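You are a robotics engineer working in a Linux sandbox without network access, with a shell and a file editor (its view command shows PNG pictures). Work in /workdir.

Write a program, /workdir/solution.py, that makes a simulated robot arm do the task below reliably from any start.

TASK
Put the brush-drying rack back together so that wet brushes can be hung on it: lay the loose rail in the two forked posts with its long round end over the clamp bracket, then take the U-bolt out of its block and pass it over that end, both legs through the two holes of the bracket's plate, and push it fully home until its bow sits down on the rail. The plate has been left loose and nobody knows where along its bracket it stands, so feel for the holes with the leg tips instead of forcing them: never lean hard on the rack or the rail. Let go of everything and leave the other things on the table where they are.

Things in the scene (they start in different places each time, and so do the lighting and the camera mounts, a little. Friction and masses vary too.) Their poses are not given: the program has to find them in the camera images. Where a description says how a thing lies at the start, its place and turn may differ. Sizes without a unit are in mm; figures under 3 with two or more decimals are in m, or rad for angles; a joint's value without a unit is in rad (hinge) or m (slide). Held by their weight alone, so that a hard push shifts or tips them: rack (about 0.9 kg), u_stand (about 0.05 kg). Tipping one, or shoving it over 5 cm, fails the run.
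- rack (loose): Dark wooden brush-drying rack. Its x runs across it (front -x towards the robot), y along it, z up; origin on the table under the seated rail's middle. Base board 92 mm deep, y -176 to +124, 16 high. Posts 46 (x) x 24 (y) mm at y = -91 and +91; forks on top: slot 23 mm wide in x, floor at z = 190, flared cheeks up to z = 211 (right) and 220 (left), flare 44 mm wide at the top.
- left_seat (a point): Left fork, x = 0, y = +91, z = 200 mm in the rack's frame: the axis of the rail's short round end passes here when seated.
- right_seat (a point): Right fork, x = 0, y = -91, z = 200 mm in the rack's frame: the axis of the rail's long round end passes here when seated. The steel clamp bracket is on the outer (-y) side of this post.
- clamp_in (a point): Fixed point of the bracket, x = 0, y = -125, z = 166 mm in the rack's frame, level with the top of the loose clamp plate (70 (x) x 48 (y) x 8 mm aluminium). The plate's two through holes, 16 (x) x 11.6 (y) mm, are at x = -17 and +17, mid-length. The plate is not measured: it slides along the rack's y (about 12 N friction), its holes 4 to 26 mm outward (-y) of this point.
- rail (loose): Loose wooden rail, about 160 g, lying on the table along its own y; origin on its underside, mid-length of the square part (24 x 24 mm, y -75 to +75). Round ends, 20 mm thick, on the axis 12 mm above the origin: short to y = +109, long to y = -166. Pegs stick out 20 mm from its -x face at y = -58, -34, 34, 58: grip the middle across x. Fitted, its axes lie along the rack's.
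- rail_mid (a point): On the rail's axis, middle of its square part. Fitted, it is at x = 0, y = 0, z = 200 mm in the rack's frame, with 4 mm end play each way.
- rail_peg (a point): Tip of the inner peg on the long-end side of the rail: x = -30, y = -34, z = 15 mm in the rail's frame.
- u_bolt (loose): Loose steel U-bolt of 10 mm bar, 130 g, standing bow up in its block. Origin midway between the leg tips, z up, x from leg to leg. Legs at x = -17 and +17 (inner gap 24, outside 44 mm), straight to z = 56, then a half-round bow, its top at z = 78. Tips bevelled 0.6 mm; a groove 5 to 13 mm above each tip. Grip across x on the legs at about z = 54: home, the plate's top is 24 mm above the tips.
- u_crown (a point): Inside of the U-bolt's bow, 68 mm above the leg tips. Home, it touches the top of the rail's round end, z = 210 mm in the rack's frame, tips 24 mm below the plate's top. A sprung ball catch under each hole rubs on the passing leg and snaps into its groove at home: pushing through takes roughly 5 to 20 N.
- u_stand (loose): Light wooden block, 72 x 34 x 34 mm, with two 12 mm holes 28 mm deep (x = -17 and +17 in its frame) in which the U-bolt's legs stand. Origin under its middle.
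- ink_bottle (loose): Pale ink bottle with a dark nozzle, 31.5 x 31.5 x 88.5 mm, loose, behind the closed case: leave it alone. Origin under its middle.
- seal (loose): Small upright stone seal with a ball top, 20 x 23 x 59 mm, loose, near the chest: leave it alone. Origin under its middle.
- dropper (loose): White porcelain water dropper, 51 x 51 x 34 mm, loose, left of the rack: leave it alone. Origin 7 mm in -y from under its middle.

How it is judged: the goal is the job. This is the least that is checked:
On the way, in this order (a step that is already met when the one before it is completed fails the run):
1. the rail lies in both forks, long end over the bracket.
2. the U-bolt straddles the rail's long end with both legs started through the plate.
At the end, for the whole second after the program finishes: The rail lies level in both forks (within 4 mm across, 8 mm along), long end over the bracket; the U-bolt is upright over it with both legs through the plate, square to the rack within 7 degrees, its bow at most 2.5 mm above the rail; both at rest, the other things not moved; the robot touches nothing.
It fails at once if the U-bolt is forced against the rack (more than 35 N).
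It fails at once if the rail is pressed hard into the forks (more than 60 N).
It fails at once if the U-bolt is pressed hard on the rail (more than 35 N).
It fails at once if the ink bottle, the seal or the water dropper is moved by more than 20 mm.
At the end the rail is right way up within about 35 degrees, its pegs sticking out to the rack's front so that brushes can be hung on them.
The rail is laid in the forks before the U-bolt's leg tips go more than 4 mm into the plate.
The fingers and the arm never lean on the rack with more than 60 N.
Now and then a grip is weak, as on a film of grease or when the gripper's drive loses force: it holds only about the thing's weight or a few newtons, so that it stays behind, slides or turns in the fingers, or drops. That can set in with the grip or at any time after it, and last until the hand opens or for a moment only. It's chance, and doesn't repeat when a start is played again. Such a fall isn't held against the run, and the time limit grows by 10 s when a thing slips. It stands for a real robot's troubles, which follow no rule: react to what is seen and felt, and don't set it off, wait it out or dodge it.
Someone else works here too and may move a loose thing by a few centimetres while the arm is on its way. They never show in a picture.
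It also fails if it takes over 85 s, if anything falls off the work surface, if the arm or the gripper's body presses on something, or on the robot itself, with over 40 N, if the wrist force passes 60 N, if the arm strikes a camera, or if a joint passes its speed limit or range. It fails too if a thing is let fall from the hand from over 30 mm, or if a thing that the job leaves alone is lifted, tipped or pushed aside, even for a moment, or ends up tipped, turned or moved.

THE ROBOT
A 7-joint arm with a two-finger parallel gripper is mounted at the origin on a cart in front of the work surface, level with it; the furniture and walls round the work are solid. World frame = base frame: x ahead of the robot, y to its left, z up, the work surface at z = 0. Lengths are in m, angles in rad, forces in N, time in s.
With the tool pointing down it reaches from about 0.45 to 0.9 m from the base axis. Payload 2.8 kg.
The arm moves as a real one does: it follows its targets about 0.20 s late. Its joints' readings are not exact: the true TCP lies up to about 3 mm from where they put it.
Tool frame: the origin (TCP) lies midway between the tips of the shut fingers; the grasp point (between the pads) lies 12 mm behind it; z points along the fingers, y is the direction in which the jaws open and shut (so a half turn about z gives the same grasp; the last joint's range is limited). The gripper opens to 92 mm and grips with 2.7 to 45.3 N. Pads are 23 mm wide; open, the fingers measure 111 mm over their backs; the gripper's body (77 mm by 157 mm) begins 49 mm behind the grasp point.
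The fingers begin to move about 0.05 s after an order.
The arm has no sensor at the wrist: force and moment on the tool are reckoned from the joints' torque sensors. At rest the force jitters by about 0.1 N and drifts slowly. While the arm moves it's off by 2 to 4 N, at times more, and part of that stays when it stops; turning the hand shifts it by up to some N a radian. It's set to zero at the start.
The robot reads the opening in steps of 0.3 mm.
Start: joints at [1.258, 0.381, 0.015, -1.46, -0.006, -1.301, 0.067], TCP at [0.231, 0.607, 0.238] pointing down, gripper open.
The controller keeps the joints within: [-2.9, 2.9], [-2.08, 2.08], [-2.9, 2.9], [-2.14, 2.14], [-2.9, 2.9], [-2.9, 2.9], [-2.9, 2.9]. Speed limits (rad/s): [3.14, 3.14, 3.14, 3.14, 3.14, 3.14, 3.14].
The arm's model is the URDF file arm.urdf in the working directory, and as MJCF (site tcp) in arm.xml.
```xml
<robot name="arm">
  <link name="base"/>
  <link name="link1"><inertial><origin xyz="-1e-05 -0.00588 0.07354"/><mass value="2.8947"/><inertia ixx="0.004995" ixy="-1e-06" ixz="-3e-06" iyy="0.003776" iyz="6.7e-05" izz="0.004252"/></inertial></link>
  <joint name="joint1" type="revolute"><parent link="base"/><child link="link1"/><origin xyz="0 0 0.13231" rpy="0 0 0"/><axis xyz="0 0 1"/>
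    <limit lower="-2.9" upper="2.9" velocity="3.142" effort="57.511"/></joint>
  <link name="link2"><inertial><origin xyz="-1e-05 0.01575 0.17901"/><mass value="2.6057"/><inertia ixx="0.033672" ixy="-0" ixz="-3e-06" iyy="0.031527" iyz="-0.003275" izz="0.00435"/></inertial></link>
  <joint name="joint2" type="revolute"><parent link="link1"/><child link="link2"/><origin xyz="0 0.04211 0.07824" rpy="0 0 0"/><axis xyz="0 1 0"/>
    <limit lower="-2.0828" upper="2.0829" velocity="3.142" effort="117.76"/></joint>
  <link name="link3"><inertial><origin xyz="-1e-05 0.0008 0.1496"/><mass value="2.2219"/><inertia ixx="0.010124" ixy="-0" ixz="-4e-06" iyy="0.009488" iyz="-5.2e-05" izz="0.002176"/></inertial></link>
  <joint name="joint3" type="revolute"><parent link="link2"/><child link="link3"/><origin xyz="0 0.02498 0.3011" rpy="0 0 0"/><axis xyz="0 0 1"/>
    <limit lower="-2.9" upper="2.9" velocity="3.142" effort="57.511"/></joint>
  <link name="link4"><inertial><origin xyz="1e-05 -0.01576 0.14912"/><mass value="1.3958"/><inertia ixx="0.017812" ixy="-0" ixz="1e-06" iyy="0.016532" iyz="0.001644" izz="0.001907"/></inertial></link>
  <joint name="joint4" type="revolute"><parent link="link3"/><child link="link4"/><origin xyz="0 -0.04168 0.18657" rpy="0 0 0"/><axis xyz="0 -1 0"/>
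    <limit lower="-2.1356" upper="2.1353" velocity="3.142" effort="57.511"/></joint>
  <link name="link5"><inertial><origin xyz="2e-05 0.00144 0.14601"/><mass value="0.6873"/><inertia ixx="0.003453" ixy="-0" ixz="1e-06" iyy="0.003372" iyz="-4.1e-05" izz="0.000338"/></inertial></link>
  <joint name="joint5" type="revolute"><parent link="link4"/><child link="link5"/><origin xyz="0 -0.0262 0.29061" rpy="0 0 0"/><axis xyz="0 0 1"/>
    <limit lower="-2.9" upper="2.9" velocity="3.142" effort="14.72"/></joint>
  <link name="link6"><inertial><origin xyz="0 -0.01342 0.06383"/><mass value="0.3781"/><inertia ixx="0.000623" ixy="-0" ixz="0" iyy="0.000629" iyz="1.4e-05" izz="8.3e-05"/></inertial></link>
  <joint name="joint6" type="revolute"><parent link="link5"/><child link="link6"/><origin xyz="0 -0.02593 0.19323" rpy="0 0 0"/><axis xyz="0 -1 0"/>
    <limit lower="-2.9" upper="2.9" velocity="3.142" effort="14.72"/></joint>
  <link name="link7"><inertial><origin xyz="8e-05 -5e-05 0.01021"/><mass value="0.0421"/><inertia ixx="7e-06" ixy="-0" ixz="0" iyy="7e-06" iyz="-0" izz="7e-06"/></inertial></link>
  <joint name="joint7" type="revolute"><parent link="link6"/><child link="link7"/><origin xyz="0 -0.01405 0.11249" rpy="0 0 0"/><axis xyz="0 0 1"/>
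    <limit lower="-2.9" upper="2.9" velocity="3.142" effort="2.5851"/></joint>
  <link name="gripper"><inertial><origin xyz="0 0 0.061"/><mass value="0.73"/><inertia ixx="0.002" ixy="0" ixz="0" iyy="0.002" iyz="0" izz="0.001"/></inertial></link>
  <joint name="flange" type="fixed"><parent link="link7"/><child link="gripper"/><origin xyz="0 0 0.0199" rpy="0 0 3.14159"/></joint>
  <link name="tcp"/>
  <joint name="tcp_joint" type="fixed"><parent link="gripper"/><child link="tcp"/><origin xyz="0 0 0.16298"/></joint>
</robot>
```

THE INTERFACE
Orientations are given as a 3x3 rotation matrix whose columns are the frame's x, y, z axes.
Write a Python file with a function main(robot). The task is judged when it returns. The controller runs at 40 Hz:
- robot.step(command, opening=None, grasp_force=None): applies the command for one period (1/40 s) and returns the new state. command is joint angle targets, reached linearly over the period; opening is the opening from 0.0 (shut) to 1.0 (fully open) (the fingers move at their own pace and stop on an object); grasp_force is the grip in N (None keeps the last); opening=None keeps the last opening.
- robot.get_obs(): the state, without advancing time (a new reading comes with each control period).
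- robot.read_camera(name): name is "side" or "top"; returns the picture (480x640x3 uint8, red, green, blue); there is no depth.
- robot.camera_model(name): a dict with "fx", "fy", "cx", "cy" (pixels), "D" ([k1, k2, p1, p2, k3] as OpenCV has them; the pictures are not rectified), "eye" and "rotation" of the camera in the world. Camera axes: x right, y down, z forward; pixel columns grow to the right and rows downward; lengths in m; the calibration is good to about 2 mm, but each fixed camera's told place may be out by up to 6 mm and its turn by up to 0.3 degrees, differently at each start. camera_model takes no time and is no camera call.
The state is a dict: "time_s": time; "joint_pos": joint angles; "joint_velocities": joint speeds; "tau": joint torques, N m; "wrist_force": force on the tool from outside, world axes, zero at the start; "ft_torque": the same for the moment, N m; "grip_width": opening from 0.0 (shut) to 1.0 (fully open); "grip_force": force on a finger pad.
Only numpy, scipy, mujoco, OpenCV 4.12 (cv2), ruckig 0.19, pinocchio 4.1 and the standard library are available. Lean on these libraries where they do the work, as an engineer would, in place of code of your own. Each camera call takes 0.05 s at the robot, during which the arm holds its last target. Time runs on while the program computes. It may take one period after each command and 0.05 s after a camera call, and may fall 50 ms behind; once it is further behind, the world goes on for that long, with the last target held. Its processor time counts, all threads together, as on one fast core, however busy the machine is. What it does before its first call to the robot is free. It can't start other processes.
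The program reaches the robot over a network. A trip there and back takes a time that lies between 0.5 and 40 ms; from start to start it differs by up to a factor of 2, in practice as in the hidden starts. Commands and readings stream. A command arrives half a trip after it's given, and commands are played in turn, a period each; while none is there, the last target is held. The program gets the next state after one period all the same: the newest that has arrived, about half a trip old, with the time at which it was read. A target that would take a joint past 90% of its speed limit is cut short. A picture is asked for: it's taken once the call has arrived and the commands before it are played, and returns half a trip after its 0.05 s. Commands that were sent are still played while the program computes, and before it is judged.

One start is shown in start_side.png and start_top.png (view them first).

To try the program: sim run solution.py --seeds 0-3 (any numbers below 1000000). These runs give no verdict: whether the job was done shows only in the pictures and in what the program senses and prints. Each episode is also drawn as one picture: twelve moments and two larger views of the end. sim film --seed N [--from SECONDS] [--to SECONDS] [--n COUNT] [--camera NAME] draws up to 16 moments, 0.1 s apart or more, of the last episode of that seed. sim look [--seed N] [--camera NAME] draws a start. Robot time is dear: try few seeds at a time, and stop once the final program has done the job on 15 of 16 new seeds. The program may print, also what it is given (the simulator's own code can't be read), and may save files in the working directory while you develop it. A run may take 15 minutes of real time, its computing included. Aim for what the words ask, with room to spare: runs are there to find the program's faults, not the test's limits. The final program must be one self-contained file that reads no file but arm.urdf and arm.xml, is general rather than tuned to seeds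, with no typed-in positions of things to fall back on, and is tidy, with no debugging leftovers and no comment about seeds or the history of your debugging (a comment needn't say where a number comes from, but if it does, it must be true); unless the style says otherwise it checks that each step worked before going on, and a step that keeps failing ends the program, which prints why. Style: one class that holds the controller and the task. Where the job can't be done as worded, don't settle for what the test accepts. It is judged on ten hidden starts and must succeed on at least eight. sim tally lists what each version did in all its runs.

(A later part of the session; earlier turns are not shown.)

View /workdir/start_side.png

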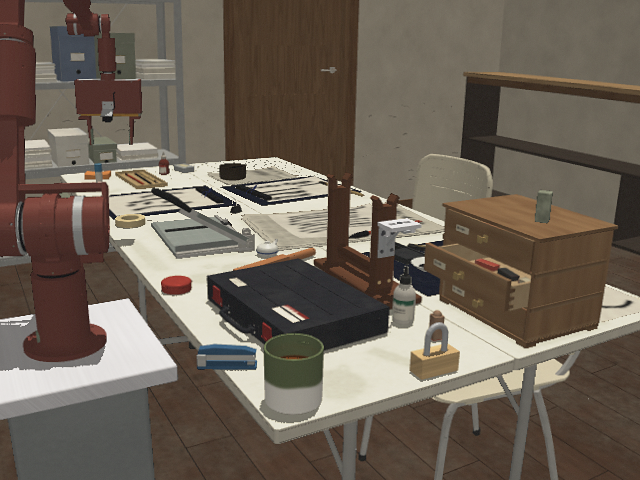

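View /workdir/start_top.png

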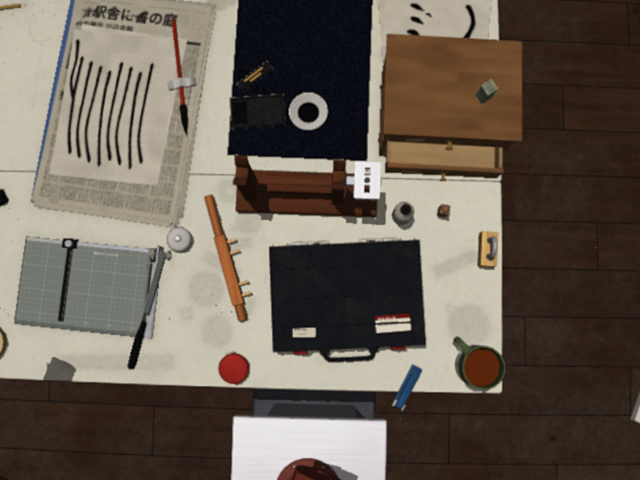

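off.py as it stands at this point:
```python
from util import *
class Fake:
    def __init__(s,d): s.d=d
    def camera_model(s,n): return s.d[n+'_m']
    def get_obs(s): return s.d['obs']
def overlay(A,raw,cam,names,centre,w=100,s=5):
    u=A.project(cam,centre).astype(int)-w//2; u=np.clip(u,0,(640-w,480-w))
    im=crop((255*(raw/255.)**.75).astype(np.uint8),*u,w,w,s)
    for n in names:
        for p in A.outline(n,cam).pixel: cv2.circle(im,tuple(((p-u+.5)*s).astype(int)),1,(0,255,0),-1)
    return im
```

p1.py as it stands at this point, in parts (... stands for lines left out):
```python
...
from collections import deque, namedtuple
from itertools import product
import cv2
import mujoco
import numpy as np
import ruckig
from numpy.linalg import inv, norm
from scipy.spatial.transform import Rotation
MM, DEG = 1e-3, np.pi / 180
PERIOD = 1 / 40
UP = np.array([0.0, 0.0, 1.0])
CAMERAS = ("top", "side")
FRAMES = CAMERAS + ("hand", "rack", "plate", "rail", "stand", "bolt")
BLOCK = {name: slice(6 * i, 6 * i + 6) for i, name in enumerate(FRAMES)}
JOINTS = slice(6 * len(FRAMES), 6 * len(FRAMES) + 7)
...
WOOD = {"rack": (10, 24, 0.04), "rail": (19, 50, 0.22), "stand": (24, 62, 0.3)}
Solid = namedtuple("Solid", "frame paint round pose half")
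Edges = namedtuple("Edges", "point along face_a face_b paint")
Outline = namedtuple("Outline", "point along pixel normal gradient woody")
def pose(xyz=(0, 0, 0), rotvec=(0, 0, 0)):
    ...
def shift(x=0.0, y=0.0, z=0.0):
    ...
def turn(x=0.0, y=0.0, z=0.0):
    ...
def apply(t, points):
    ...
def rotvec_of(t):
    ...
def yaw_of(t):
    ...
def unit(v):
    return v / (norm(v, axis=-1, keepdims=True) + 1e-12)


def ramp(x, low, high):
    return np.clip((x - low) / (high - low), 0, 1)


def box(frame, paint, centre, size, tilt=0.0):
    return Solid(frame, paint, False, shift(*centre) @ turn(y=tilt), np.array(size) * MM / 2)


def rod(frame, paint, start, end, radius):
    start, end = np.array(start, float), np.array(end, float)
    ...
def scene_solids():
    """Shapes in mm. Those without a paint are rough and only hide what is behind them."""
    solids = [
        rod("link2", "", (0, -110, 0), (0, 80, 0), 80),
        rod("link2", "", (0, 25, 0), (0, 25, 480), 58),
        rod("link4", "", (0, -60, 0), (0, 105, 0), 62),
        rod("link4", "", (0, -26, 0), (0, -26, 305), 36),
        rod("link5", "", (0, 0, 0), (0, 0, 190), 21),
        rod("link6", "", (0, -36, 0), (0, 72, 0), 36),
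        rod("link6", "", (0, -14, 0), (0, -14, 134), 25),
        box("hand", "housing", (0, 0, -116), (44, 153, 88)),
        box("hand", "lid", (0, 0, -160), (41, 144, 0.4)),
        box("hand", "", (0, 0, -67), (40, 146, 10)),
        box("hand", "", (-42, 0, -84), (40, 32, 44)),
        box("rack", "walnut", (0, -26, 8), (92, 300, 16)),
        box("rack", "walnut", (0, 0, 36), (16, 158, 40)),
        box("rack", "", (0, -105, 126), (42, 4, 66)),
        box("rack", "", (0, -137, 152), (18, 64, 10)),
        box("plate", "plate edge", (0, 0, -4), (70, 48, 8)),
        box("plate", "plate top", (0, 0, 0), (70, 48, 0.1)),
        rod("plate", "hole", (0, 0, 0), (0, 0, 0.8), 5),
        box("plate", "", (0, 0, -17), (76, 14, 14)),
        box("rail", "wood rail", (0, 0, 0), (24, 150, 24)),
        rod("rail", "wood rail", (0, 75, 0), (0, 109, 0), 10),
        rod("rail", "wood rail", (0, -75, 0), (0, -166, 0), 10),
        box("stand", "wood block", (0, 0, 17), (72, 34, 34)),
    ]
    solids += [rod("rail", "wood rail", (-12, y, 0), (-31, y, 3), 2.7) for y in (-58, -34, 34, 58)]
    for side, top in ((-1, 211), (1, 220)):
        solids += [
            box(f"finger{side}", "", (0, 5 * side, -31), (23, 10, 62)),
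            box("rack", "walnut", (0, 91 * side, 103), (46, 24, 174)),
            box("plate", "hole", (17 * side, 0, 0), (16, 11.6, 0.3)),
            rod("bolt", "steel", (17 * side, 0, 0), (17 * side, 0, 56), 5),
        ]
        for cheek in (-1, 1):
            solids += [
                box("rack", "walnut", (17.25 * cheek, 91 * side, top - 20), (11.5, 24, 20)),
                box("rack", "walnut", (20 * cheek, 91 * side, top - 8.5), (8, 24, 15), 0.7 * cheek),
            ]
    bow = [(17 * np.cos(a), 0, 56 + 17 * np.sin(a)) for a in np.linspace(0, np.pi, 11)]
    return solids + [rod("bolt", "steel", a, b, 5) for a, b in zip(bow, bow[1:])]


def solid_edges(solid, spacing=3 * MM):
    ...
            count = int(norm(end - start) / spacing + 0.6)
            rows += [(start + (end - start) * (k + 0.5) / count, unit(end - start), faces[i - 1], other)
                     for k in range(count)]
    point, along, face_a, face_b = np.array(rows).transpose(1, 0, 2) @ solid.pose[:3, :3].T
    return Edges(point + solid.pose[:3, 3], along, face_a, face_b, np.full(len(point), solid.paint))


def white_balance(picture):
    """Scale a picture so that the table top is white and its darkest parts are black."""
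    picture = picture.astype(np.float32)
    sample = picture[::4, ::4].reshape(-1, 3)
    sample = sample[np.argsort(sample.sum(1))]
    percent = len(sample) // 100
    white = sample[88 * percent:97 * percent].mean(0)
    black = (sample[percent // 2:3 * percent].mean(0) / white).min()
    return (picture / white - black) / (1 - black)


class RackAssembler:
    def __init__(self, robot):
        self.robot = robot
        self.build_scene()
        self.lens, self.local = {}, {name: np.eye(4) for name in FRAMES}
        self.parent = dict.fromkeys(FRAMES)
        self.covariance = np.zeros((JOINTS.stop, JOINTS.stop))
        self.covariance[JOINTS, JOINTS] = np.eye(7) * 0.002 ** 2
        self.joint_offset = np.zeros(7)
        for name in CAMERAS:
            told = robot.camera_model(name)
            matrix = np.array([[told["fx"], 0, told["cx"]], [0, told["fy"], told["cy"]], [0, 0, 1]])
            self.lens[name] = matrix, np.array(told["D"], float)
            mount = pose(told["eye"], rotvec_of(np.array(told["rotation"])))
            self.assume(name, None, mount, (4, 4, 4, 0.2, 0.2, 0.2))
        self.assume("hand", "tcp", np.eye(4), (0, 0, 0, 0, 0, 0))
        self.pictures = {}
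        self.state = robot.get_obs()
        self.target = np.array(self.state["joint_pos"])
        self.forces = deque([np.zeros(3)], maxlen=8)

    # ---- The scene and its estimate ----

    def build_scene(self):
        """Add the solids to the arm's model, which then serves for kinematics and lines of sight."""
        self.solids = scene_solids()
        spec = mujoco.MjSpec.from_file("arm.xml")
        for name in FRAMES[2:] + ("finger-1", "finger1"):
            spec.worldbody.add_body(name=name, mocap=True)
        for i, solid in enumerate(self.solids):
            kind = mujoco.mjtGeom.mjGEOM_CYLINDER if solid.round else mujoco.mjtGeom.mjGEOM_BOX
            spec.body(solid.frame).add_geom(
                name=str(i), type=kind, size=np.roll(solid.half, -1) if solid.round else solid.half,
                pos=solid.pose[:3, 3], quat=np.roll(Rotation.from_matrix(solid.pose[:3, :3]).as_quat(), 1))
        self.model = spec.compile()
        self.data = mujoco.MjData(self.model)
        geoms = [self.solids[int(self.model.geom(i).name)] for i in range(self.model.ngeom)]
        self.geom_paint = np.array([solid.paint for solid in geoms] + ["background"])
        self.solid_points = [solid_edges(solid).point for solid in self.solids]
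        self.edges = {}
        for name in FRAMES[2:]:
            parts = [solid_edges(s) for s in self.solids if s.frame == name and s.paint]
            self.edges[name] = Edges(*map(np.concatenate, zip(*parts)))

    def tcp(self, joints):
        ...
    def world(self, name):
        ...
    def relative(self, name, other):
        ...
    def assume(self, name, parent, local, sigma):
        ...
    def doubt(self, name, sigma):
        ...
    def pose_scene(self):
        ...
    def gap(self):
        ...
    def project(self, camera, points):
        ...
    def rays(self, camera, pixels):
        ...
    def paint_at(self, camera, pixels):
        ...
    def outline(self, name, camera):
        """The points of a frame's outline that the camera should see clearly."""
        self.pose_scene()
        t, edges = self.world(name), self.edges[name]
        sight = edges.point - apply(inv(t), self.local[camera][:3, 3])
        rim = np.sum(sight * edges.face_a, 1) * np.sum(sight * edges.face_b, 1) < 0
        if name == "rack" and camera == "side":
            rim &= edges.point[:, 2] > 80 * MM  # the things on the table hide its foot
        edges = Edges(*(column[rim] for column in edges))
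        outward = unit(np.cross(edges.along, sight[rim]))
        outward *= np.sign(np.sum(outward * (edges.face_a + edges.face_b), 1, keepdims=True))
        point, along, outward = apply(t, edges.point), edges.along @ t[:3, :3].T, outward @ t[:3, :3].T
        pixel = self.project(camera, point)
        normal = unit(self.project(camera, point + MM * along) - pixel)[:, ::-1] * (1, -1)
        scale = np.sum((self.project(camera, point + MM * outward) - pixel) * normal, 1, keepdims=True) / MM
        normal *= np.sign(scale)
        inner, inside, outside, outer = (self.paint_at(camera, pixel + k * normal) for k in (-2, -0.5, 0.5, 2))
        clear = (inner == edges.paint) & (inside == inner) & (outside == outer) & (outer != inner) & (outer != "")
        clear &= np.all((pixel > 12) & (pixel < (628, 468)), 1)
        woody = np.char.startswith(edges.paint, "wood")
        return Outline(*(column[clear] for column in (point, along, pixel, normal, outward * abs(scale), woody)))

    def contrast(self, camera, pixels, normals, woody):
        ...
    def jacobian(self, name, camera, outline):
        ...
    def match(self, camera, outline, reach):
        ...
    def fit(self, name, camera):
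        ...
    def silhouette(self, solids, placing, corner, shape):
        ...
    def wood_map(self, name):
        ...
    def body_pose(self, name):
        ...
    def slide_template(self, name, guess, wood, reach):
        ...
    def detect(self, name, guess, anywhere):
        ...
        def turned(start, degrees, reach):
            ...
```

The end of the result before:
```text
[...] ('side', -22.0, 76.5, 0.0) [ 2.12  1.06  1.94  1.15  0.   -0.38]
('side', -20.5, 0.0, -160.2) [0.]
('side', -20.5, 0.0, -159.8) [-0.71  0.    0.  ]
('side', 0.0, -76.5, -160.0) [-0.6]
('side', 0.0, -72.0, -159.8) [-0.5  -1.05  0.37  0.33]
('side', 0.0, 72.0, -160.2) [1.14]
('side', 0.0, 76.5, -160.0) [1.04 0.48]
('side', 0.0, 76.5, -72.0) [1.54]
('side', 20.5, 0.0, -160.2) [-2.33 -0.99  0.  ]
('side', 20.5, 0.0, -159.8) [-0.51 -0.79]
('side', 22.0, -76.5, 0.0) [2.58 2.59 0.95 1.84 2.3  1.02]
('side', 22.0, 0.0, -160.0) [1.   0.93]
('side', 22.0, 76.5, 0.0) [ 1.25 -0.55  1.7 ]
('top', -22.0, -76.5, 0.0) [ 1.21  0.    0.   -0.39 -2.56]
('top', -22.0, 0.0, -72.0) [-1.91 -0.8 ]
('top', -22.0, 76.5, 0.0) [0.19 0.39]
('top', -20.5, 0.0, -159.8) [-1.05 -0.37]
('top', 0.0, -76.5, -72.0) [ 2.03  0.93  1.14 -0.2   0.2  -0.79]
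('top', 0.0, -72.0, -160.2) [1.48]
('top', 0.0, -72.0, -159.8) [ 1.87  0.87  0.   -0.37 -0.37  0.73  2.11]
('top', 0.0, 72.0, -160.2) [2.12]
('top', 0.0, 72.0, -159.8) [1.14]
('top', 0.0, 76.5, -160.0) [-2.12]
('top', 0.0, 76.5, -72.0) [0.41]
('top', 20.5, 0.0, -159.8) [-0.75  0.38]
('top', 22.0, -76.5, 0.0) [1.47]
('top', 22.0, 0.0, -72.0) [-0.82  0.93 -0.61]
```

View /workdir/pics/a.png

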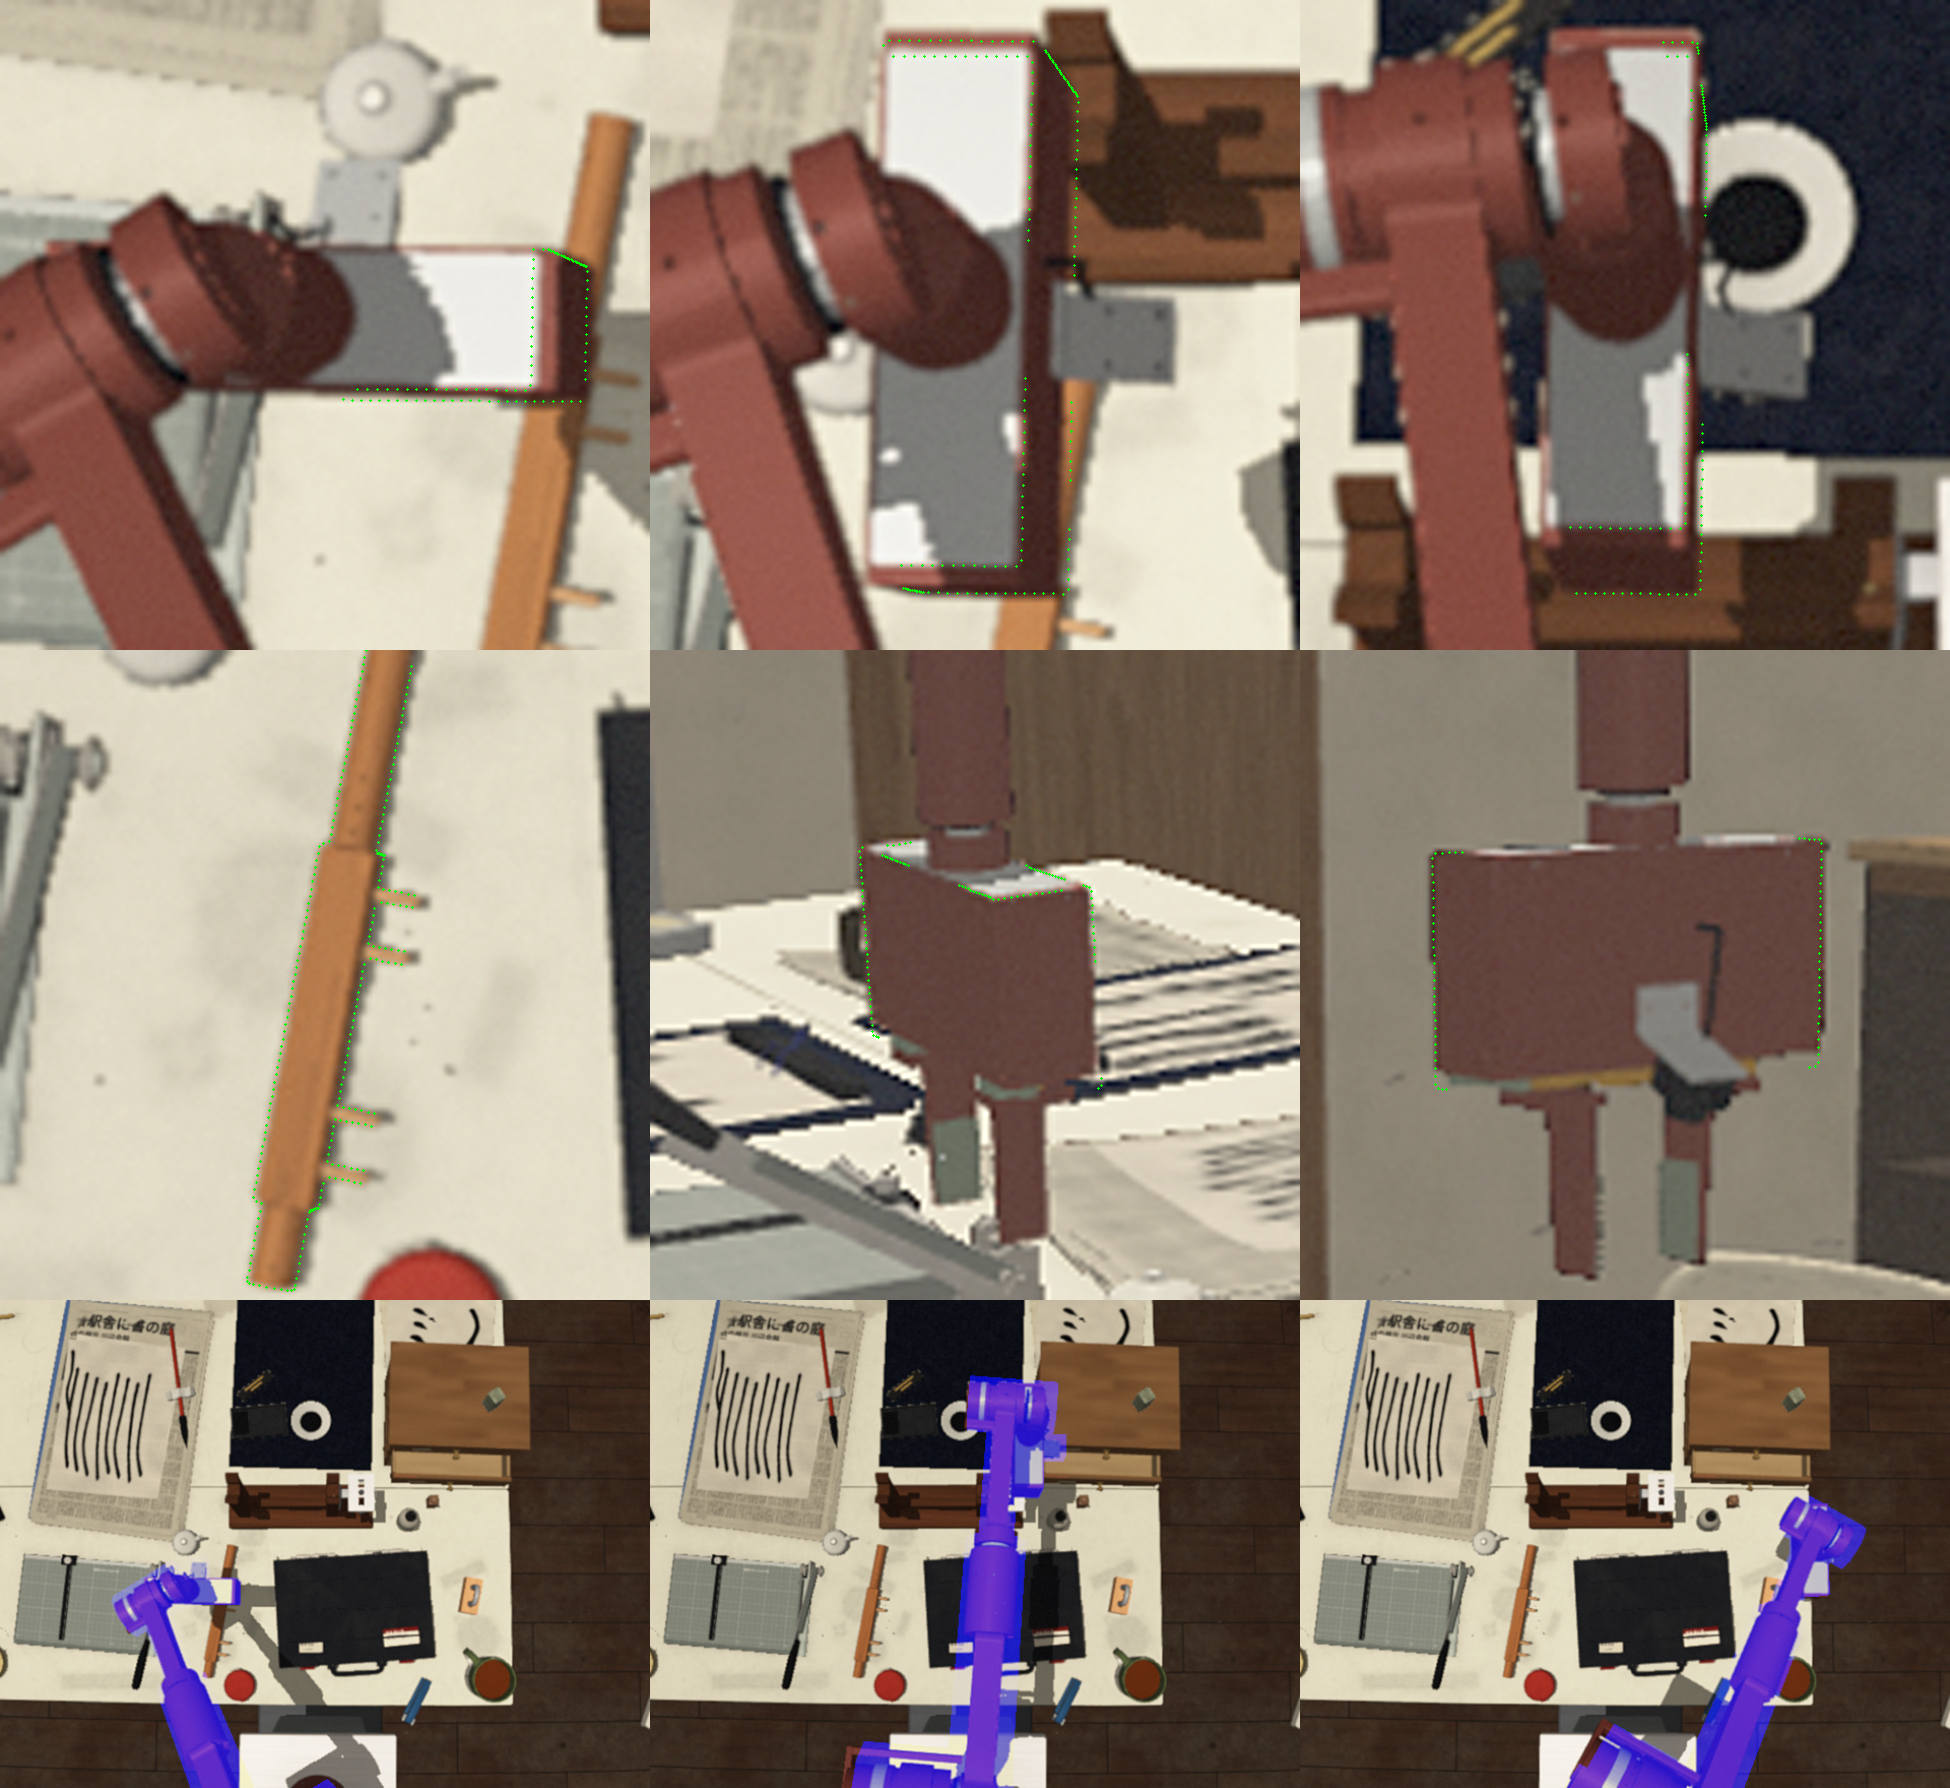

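```bash
cd /workdir; python - <<'E'
s=open('p1.py').read()
s=s.replace('''box(f"finger{side}", "", (0, 5 * side, -31), (23, 10, 62)),''','''box(f"finger{side}", "finger", (0, 4.75 * side, -10), (23, 9.5, 20)),
            box(f"finger{side}", "", (0, 6.5 * side, -41), (23, 13, 42)),''')
s=s.replace('''FRAMES[2:] + ("finger-1", "finger1")''','BODIES')
s=s.replace('''BLOCK = {''','''BODIES = FRAMES[2:] + ("finger-1", "finger1")
BLOCK = {''')
s=s.replace('''        self.solid_points = [solid_edges(solid).point for solid in self.solids]
        self.edges = {}
        for name in FRAMES[2:]:''','''        self.edges = {}
        for name in BODIES:''')
s=s.replace('''        t, edges = self.world(name), self.edges[name]
''','''        t, edges = self.world(name), self.edges[name]
        if name == "hand":
            fingers = [(self.edges[f"finger{side}"], shift(y=side * self.gap() / 2)) for side in (-1, 1)]
            edges = joined([edges] + [f._replace(point=apply(slide, f.point)) for f, slide in fingers])
''')
s=s.replace('''            parts = [solid_edges(s) for s in self.solids if s.frame == name and s.paint]
            self.edges[name] = Edges(*map(np.concatenate, zip(*parts)))''','''            self.edges[name] = joined([solid_edges(s) for s in self.solids if s.frame == name and s.paint])''')
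s=s.replace('''def white_balance''','''def joined(edges):
    return Edges(*map(np.concatenate, zip(*edges)))


def white_balance''')
s=s.replace('(0, 0, -116), (44, 153, 88)','(0, 0, -115), (44, 157, 86)').replace('(0, 0, -160), (41, 144, 0.4)','(0, 0, -158), (41, 147, 0.4)')
s=s.replace('(0, 25, 0), (0, 25, 480), 58','(0, 25, 0), (0, 25, 480), 52').replace('(0, -26, 305), 36','(0, -26, 305), 33')
open('p1.py','w').write(s)
E
cat > cal.py <<'E'
from off import *; import p1,sys; from p1 import *
np.set_printoptions(precision=2,suppress=True,linewidth=200)
base=p1.scene_solids; dims=np.array([22,78.5,-158,-72,20.5,73.5])
def sol():
    a,b,t,u,c,e=dims
    return [box('hand','housing',(0,0,(t+u)/2),(2*a,2*b,u-t)) if s.paint=='housing' else box('hand','lid',(0,0,t),(2*c,2*e,.4)) if s.paint=='lid' else s for s in base()]
p1.scene_solids=sol
L,S=load('probe'); A=RackAssembler(Fake(S[0]))
A.pictures={c:white_balance(S[0][c]) for c in CAMERAS}
for n,z in (('rack',0),('rail',12),('stand',0)):
    sc,T=A.detect(n,shift(550,0,z),True); A.assume(n,None,T,(8,8,0,0,0,3))
A.assume('plate','rack',shift(0,-140,166),(.2,7,0,0,0,0)); A.assume('bolt','stand',shift(z=6),(.5,.5,0,1,0,1))
P0=A.covariance.copy(); prior=dict(A.local); N=len(P0)
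for d in S:
    A.state=d['obs']; A.pictures={c:white_balance(d[c]) for c in CAMERAS}
    [A.fit(n,c) for n in ('hand','rack','plate','stand','bolt') for c in CAMERAS]
for it in range(8):
    x=np.r_[np.concatenate([np.r_[(D:=inv(prior[f])@A.local[f])[:3,3],rotvec_of(D)] for f in FRAMES]),A.joint_offset,np.zeros(6)]
    Js,rs,ws,sup=[],[],[],[]
    for i,d in enumerate(S):
        A.state=d['obs']; A.pictures={c:white_balance(d[c]) for c in CAMERAS}
        for n in ('hand','rack','plate','stand','bolt')[:1 if i else 5]:
            for c in CAMERAS:
                o=A.outline(n,c)
                if len(o.point)<5: continue
                r,w=A.match(c,o,2 if it<3 else 0); J=A.jacobian(n,c,o); E=np.zeros((len(r),6))
                if n=='hand':
                    T=A.world('hand'); P=apply(inv(T),o.point)*1e3; g=o.gradient@T[:3,:3]
                    body=P[:,2]<-50; lid=body&(abs(abs(P[:,2]-dims[2])-.2)<.01); h=body&~lid
                    for k in (0,1): E[:,k]=h*g[:,k]*np.sign(P[:,k]); E[:,4+k]=lid*g[:,k]*np.sign(P[:,k])
                    E[:,2]=body*(P[:,2]<-115)*g[:,2]; E[:,3]=body*(P[:,2]>-115)*g[:,2]; sup.append(np.mean(w*(abs(r)<.8)))
                Js.append(np.c_[J,E]); rs.append(r); ws.append(w)
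    J=np.vstack(Js); z=np.concatenate(rs)+J@x; t=np.concatenate(ws); C=np.pad(P0,(0,6)); C[N:,N:]=np.eye(6)*.003**2; w=t
    for _ in range(5):
        W=J.T*w/1.5**2; Q=np.linalg.solve(np.eye(N+6)+C@W@J,C); x=Q@W@z; w=t/(1+((z-J@x)/.6)**2)
    A.local={f:prior[f]@pose(*x[BLOCK[f]].reshape(2,3)) for f in FRAMES}; A.joint_offset=x[JOINTS]; dims=dims+x[N:]*1e3; A.build_scene()
    print(dims,x[JOINTS]*1e3,np.mean(sup))
print(np.array(sup),x[:12]*1e3,np.sqrt(Q.diagonal()[N:])*1e3,[A.world(n)[:2,3]*1e3 for n in ('plate','bolt')])
E
OMP_NUM_THREADS=1 python cal.py
```

```text
[  21.71   78.21 -162.12  -78.12   20.35   72.89] [ 0.01 -3.49 -0.77  2.31  1.64  0.23  1.74] 0.6612818
[  21.65   78.26 -162.48  -80.6    20.27   72.9 ] [ 0.04 -3.01 -0.88  2.04  1.54 -0.1   1.69] 0.7185215
[  21.69   78.26 -162.63  -80.85   20.19   72.91] [ 0.13 -2.81 -0.95  1.96  1.22 -0.12  1.78] 0.74631953
[  21.73   78.24 -162.73  -80.91   20.2    72.93] [ 0.12 -2.8  -0.83  1.87  1.27 -0.12  1.88] 0.758862
[  21.73   78.24 -162.73  -80.91   20.18   72.94] [ 0.1  -2.79 -0.83  1.87  1.32 -0.14  1.89] 0.7585175
[  21.73   78.25 -162.73  -80.91   20.19   72.94] [ 0.11 -2.78 -0.83  1.89  1.3  -0.13  1.89] 0.7596059
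[  21.73   78.23 -162.74  -80.91   20.19   72.94] [ 0.11 -2.78 -0.82  1.89  1.31 -0.15  1.87] 0.76000863
[  21.73   78.25 -162.75  -80.93   20.19   72.94] [ 0.11 -2.78 -0.83  1.89  1.3  -0.11  1.89] 0.75972474
[0.86 0.61 0.79 0.89 0.78 0.94 0.52 0.7  0.78 1.   0.88 0.55 0.75 0.48 0.8  0.66 0.92] [ 1.64  4.33 -1.68  0.69 -0.91 -2.75 -0.52 -2.82 -4.96  0.69  1.84 -4.16] [0.2  0.19 0.55 0.58 0.3  0.25] [array([619.67, -79.17]), array([ 433.26, -311.88])]
```

```bash
cd /workdir; python - <<'E'
s=open('p1.py').read()
s=s.replace('(0, 0, -115), (44, 157, 86)','(0, 0, -122), (43.5, 156.5, 82)').replace('(0, 0, -158), (41, 147, 0.4)','(0, 0, -163), (40.4, 146, 0.4)').replace('(0, 0, -67), (40, 146, 10)','(0, 0, -73), (36, 146, 16)')
s=s.replace('''        self.forces = deque([np.zeros(3)], maxlen=8)
''','''        self.forces = deque([np.zeros(3)], maxlen=8)
        self.zero_force = np.zeros(3)
        self.opening, self.squeeze = 1.0, FIRM_GRIP
        self.held = None
''')
s=s.replace('''def box(frame''','''# The rail's frame is on its axis; the plate's is on its top face, between the holes.
RAIL_SEATED = shift(z=200)
BOLT_IN_STAND = shift(z=6)
HOME_DEPTH = 24
JAWS_ACROSS_X = turn(z=np.pi / 2) @ turn(x=np.pi)
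GRASP = {"rail": shift(0, -13, -8) @ JAWS_ACROSS_X, "bolt": shift(z=37) @ JAWS_ACROSS_X}
WIDTH = {"rail": 24, "bolt": 44}
FIRM_GRIP = 45


def box(frame''')
open('p1.py','w').write(s)
E
cat > p2.py <<'E'

    def look(self):
        """Take both pictures at rest and tie the cameras to the hand."""
        self.settle()
        pictures = {camera: self.robot.read_camera(camera) for camera in CAMERAS}
        self.state = self.robot.get_obs()
        self.pictures = {camera: white_balance(picture) for camera, picture in pictures.items()}
        self.covariance[JOINTS, JOINTS] += np.eye(7) * 0.0002 ** 2
        self.fit_both("hand")

    def fit_both(self, name):
        return np.fmax(self.fit(name, "top"), self.fit(name, "side"))

    def locate(self, name, anywhere=False):
        """Find a part that stands on the table, whether or not it was moved. Gives its shift in mm."""
        before = self.world(name)
        score, found = self.detect(name, before, anywhere)
        require(score > 0.25, f"the {name} is not to be seen")
        change = inv(before) @ found
        if anywhere or norm(change[:3, 3]) > 4 * MM or abs(yaw_of(change)) > 4 * DEG:
            self.assume(name, None, found, (5, 5, 0, 0, 0, 3))
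        else:
            self.doubt(name, (1, 1, 0, 0, 0, 0.5))
        self.fit(name, "top")
        if name != "rail":
            self.fit(name, "side")
        if name == "rack":
            self.fit_both("plate")
        return norm(self.world(name)[:3, 3] - before[:3, 3]) / MM

    # ---- Moving and feeling ----

    def solve(self, goal):
        """Joint readings that put the hand at a pose, with the elbow up."""
        joints, jacobian = self.target.copy(), np.zeros((6, 7))
        for _ in range(60):
            now = self.tcp(joints)
            error = np.r_[goal[:3, 3] - now[:3, 3], rotvec_of(goal[:3, :3] @ now[:3, :3].T)]
            if norm(error) < 1e-5:
                joints[6] = (joints[6] + np.pi) % (2 * np.pi) - np.pi
                return joints if np.all(abs(joints) < self.model.jnt_range[:, 1] - 0.015) else None
            mujoco.mj_comPos(self.model, self.data)
            mujoco.mj_jacSite(self.model, self.data, jacobian[:3], jacobian[3:], 0)
            jacobian[:, 2] = 0
            change = jacobian.T @ np.linalg.solve(jacobian @ jacobian.T + 1e-6 * np.eye(6), error)
            joints += change * min(1, 0.4 / abs(change).max())
        return None

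    def step(self, goal=None):
        if goal is not None:
            joints = self.solve(goal)
            require(joints is not None and abs(joints - self.target).max() < 3 * PERIOD, "the move is out of reach")
            self.target = joints
        self.state = self.robot.step(self.target, self.opening, self.squeeze)
        self.forces.append(np.array(self.state["wrist_force"]))

    def wait(self, seconds):
        for _ in range(round(seconds / PERIOD)):
            self.step()

    def settle(self):
        for _ in range(40):
            lag = self.tcp(self.target)[:3, 3] - self.world("tcp")[:3, 3]
            if norm(lag) < 0.8 * MM and abs(self.state["joint_velocities"]).max() < 0.005:
                return
            self.step()

    def tare(self):
        self.settle()
        self.wait(0.15)
        self.zero_force = np.mean(list(self.forces)[-6:], 0)

    def force(self):
        return np.mean(list(self.forces)[-2:], 0) - self.zero_force

    def move(self, *goals, speed=0.45, limit=None):
        """Straight moves of the hand with rounded corners. Stops and gives False if the force passes limit."""
        start = last = self.tcp(self.target)
        last_joints, legs, begin, end = self.target, [], 0.0, 0.0
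        for goal in goals:
            joints = self.solve(goal)
            require(joints is not None, "a pose is out of reach")
            spin = (joints - last_joints) @ (1, 0, 0, 0, 0, 0, -1)
            lean = rotvec_of(inv(last) @ turn(z=-spin) @ goal)
            travel = goal[:3, 3] - last[:3, 3]
            length = max(norm(travel), 0.25 * abs(spin), 0.4 * norm(lean), 0.1 * MM)
            profile = s_curve(speed / length, 1.5 / length, 10 / length)
            legs.append((begin, profile, travel, spin, lean))
            end = max(end, begin + profile.duration)
            begin += profile.duration - min(0.25, profile.duration / 3)
            last, last_joints = goal, joints
        for time in np.arange(PERIOD, end + PERIOD, PERIOD):
            place, attitude = start[:3, 3].copy(), start
            for begin, profile, travel, spin, lean in legs:
                share = profile.at_time(np.clip(time - begin, 0, profile.duration))[0][0]
                place += share * travel
                attitude = turn(z=share * spin) @ attitude @ turn(*share * lean)
            attitude[:3, 3] = place
            self.step(attitude)
            if limit and self.force()[2] > limit:
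                self.halt()
                return False
        return True

    def halt(self):
        """Take back the part of the move that the arm has not yet made."""
        self.target = np.array(self.state["joint_pos"])
        self.step()

    def rise(self, height):
        """The hand's target, raised to at least a height in mm."""
        now = self.tcp(self.target)
        return shift(z=max(0, height - now[2, 3] / MM)) @ now

    def fingers(self, gap):
        """Move the fingers and wait until they stand."""
        self.opening = gap / 92
        self.wait(0.15)
        for _ in range(20):
            before = self.gap()
            self.wait(0.075)
            if abs(self.gap() - before) < 0.2:
                return

    def carrying(self, goal):
        """Pose of the hand that puts the held part at a pose."""
        return goal @ inv(self.local[self.held])

    # ---- The task ----

    def survey(self):
        self.look()
        self.assume("plate", "rack", shift(0, -140, 166), (0.3, 7, 0, 0, 0, 0))
        self.assume("bolt", "stand", BOLT_IN_STAND, (0.5, 0.5, 0, 1, 0, 1))
        centre = self.local["top"][:3, 3] / MM
        for name, height in (("rack", 0), ("rail", 12), ("stand", 0)):
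            self.local[name] = shift(centre[0], centre[1], height)
            self.locate(name, anywhere=True)

    def choose_grasp(self, name, destination):
        def cost(grasp):
            ends = [self.solve(t @ grasp) for t in (self.world(name), destination)]
            return np.inf if any(q is None for q in ends) else abs(ends[0][6] - self.target[6])
        return min((GRASP[name], GRASP[name] @ turn(z=np.pi)), key=cost)

    def close_on(self, name):
        self.fingers(0)
        require(abs(self.gap() - WIDTH[name]) < 3, f"the fingers missed the {name}")
        held = self.relative(name, "hand")
        jaw = np.array([0, np.sign(held[1, 0]), 0])
        held[:3, :3] = Rotation.align_vectors([jaw], [held[:3, 0]])[0].as_matrix() @ held[:3, :3]
        held[1, 3] = 0
        self.assume(name, "hand", held, (0.3, 1, 1, 1, 0.2, 0.2 if name == "rail" else 1))
        self.held = name

    def seat_rail(self):
        grasp = self.choose_grasp("rail", self.world("rack") @ RAIL_SEATED)
        self.opening = 56 / 92
        self.move(shift(z=130) @ self.world("rail") @ grasp, shift(z=45) @ self.world("rail") @ grasp)
        for _ in range(4):
            self.look()
            if self.locate("rail") < 4:
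                break
            self.move(shift(z=45) @ self.world("rail") @ grasp)
        self.tare()
        goal = self.world("rail") @ grasp
        require(self.move(shift(z=30) @ goal, goal, speed=0.06, limit=10), "the fingers struck something")
        self.settle()
        self.close_on("rail")
        above = self.carrying(self.world("rack") @ shift(z=50) @ RAIL_SEATED)
        self.move(self.rise(250), above)
        self.look()
        self.locate("rack")
        self.fit_both("rail")
        seat = self.world("rack") @ RAIL_SEATED
        self.move(self.carrying(seat @ shift(z=30)))
        self.tare()
        self.move(self.carrying(seat @ shift(z=4)), speed=0.03, limit=6)
        self.move(self.carrying(seat @ shift(z=-4)), speed=0.006, limit=5)
        self.wait(0.3)
        print("rail at", self.relative("rail", "rack")[:3, 3] / MM, self.force())
        self.held = None
        self.assume("rail", "rack", RAIL_SEATED, (1, 3, 0.3, 0.1, 3, 0.5))
        self.fingers(50)
        self.move(self.rise(260))

    def fit_bolt(self):
        grasp = self.choose_grasp("bolt", self.world("plate"))
        self.opening = 70 / 92
        goal = self.world("bolt") @ grasp
        self.move(shift(z=215) @ goal, shift(z=60) @ goal)
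        for _ in range(4):
            self.look()
            self.locate("rack")
            self.fit_both("rail")
            if self.locate("stand") < 4:
                break
            self.move(shift(z=60) @ self.world("bolt") @ grasp)
        self.fit_both("bolt")
        self.tare()
        goal = self.world("bolt") @ grasp
        require(self.move(shift(z=45) @ goal, goal, speed=0.06, limit=10), "the fingers struck something")
        self.settle()
        self.close_on("bolt")
        if self.relative("bolt", "plate")[0, 0] < 0:
            self.local["bolt"] = self.local["bolt"] @ turn(z=np.pi)
        self.move(self.rise(85), speed=0.08)
        self.move(self.rise(275), self.carrying(self.world("plate") @ shift(z=65)))
        self.look()
        self.locate("rack")
        self.fit_both("bolt")
        self.move(self.carrying(self.world("plate") @ shift(z=50)))
        self.tare()
        require(self.move(self.carrying(self.world("plate") @ shift(z=4)), speed=0.03, limit=6), "struck the rail")
        self.look()
        self.fit_both("bolt")
        self.move(self.carrying(self.world("plate") @ shift(y=-5, z=3)))
        self.tare()
        self.move(self.carrying(self.world("plate") @ shift(y=-5, z=-4)), speed=0.003, limit=6)
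        self.wait(0.5)
        self.move(self.carrying(self.world("plate") @ shift(y=-5, z=3)))
        self.move(self.carrying(self.world("plate") @ shift(z=3)))
        self.tare()
        require(self.move(self.carrying(self.world("plate") @ shift(z=-6)), speed=0.004, limit=6), "no hole")
        self.move(self.carrying(self.world("plate") @ shift(z=-27)), speed=0.004, limit=22)
        self.wait(0.5)
        self.fingers(64)
        self.move(self.rise(270))
        self.look()

    def run(self):
        self.survey()
        self.seat_rail()
        self.fit_bolt()


def main(robot):
    RackAssembler(robot).run()
E
python - <<'E'
s=open('/workdir/p1.py').read()
s=s.replace('''# The rail's frame is on''','''def require(condition, complaint):
    if not condition:
        raise RuntimeError(complaint)


def s_curve(speed, acceleration, jerk):
    """Jerk-limited trajectory from 0 to 1."""
    request, trajectory = ruckig.InputParameter(1), ruckig.Trajectory(1)
    request.current_position, request.target_position = [0.0], [1.0]
    request.max_velocity, request.max_acceleration, request.max_jerk = [speed], [acceleration], [jerk]
    ruckig.Ruckig(1).calculate(request, trajectory)
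    return trajectory


# The rail's frame is on''')
open('/workdir/p1.py','w').write(s)
E
cat > wrap.py <<'E'

import pickle, traceback
np.set_printoptions(precision=2,suppress=True,linewidth=200)
def fmt(T): return np.r_[T[:3,3]*1e3,rotvec_of(T)/DEG].round(1)
class Dev(RackAssembler):
    def __init__(s,r):
        s.L=[];s.S=[];s.msg=[]
        class R:
            def __getattr__(_,n): return getattr(r,n)
            def read_camera(_,c):
                im=r.read_camera(c)
                if c=='top': s.S.append({})
                s.S[-1].update({c:im,c+'_m':r.camera_model(c),'obs':r.get_obs(),'local':dict(s.local),'parent':dict(s.parent),'off':s.joint_offset,'cov':s.covariance.copy()}); return im
        super().__init__(R())
    def step(s,g=None):
        super().step(g); s.L.append((s.target,s.state,s.joint_offset,s.zero_force,dict(s.local),dict(s.parent)))
    def look(s):
        s.flush(); super().look(); s.msg.insert(0,'%d t%.1f'%(len(s.S)-1,s.state['time_s']))
    def flush(s):
        if s.msg: print('   ',*s.msg)
        s.msg=[]
    def fit(s,n,c):
        r=super().fit(n,c); s.msg.append('%s/%s%.0f'%(n[:3],c[0],r*100)); return r
    def detect(s,n,*a,**k):
        r=super().detect(n,*a,**k); s.msg.append('[%s %.2f d%.0f]'%(n,r[0],norm(r[1][:3,3]-a[0][:3,3])*1e3)); return r
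def main(robot):
    A=Dev(robot); n='%.5f'%A.local['top'][0,3]
    try: A.run()
    except Exception: print(traceback.format_exc()[-500:])
    finally:
        A.flush(); print('ID',n); pickle.dump((A.L,A.S),open(f'data/r_{n}.pkl','wb'))
E
cat > go.sh <<'E'
cd /workdir; cat p1.py p2.py > solution.py; cat solution.py wrap.py $2 > dev.py; sim run dev.py --seeds $1 > g.log; python - <<'P'
import re,os
t=open('g.log').read(); print(t)
for b in re.split(r'(?=^seed \d+:)',t,flags=re.M):
    m=re.match(r'seed (\d+):.*?ID ([\d.]+)',b,re.S)
    if m and os.path.exists(f'data/r_{m[2]}.pkl'): os.rename(f'data/r_{m[2]}.pkl',f'data/r{m[1]}.pkl')
P
E
cat > tr.py <<'E'
import sys; from off import *; from solution import *
np.set_printoptions(precision=1,suppress=True,linewidth=200,floatmode='fixed')
L,S=load('r'+sys.argv[1]); A=RackAssembler(Fake(S[0])); a,b,k=map(float,sys.argv[2:5]); n=sys.argv[5] if len(sys.argv)>5 else 'bolt'; ref='plate' if n=='bolt' else 'rack'
for q,o,off,z,loc,par in [l for l in L if a<l[1]['time_s']<b][::int(k)]:
    A.local,A.parent,A.joint_offset=loc,par,off; A.state=dict(o,joint_pos=q); c=A.relative(n,ref)[:3,3]*1e3; A.state=o
    print('%.2f'%o['time_s'],c,A.relative(n,ref)[:3,3]*1e3,o['wrist_force']-z,'gap %.1f gf %.1f'%(A.gap(),o['grip_force']))
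E
time bash go.sh 0-2; python -c "import matplotlib"
```

```text
seed 0: ran (2.51 s, 1.03 s of it while the program computed)
  peaks (forces smoothed over 0.04 s; joint_speed as a share of its limit): {'wrist_N': 0.01, 'joint_speed': 0.0}
  printed:
    , line 601, in seat_rail
        self.move(shift(z=130) @ self.world("rail") @ grasp, shift(z=45) @ self.world("rail") @ grasp)
        ~~~~~~~~~^^^^^^^^^^^^^^^^^^^^^^^^^^^^^^^^^^^^^^^^^^^^^^^^^^^^^^^^^^^^^^^^^^^^^^^^^^^^^^^^^^^^^
      File "/workdir/dev.py", line 524, in move
        require(joints is not None, "a pose is out of reach")
        ~~~~~~~^^^^^^^^^^^^^^^^^^^^^^^^^^^^^^^^^^^^^^^^^^^^^^
      File "/workdir/dev.py", line 74, in require
        raise RuntimeError(complaint)
    RuntimeError: a pose is out of reach
    
        0 t0.2 han/tnan han/s87 [rack 0.78 d254] rac/t93 rac/s78 pla/t77 pla/s94 [rail 0.84 d225] rai/t97 [stand 0.61 d301] sta/t100 sta/s100
    ID 0.38123
seed 1: ran (2.25 s, 0.79 s of it while the program computed)
  peaks (forces smoothed over 0.04 s; joint_speed as a share of its limit): {'wrist_N': 0.01, 'joint_speed': 0.0}
  printed:
    , line 601, in seat_rail
        self.move(shift(z=130) @ self.world("rail") @ grasp, shift(z=45) @ self.world("rail") @ grasp)
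        ~~~~~~~~~^^^^^^^^^^^^^^^^^^^^^^^^^^^^^^^^^^^^^^^^^^^^^^^^^^^^^^^^^^^^^^^^^^^^^^^^^^^^^^^^^^^^^
      File "/workdir/dev.py", line 524, in move
        require(joints is not None, "a pose is out of reach")
        ~~~~~~~^^^^^^^^^^^^^^^^^^^^^^^^^^^^^^^^^^^^^^^^^^^^^^
      File "/workdir/dev.py", line 74, in require
        raise RuntimeError(complaint)
    RuntimeError: a pose is out of reach
    
        0 t0.1 han/tnan han/s88 [rack 0.79 d221] rac/t92 rac/s74 pla/t85 pla/s91 [rail 0.79 d237] rai/t67 [stand 0.66 d328] sta/t99 sta/s100
    ID 0.38100
seed 2: ran (18.26 s, 1.04 s of it while the program computed)
  peaks (forces smoothed over 0.04 s; joint_speed as a share of its limit): {'wrist_N': 6.73, 'joint_speed': 0.68}; upsets: ['rail was moved 19 mm at 2.2 s']
  printed:
        0 t0.2 han/tnan han/s83 [rack 0.76 d265] rac/t96 rac/s79 pla/t73 pla/s77 [rail 0.85 d241] rai/t92 [stand 0.71 d261] sta/t100 sta/s84
        1 t3.6 han/t79 han/s88 [rail 0.56 d19] rai/t86
        2 t4.7 han/t99 han/s93 [rail 0.49 d0] rai/t86
    rail at [  0.01   0.   201.04] [ 0.05 -0.37  7.66]
        3 t9.8 han/t58 han/s80 [rack 0.37 d0] rac/t99 rac/s76 pla/t81 pla/s85 rai/t37 rai/s81
    un()
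             ~~~~~^^
      File "/workdir/dev.py", line 676, in run
        self.fit_bolt()
        ~~~~~~~~~~~~~^^
      File "/workdir/dev.py", line 638, in fit_bolt
        if self.locate("stand") < 4:
           ~~~~~~~~~~~^^^^^^^^^
      File "/workdir/dev.py", line 460, in locate
        require(score > 0.25, f"the {name} is not to be seen")
        ~~~~~~~^^^^^^^^^^^^^^^^^^^^^^^^^^^^^^^^^^^^^^^^^^^^^^^
      File "/workdir/dev.py", line 74, in require
        raise RuntimeError(complaint)
    RuntimeError: the stand is not to be seen
    
        4 t16.9 han/t99 han/s62 [rack 0.61 d2] rac/t94 rac/s80 pla/t55 pla/snan rai/t54 rai/s42 [stand 0.21 d70]
    ID 0.36728
seed 2 drawn, picture: /workdir/pics/film_20_2.png
3 run


real	0m44.334s
user	0m0.093s
sys	0m0.020s
Traceback (most recent call last):
  File "<string>", line 1, in <module>
    import matplotlib
ModuleNotFoundError: No module named 'matplotlib'
```

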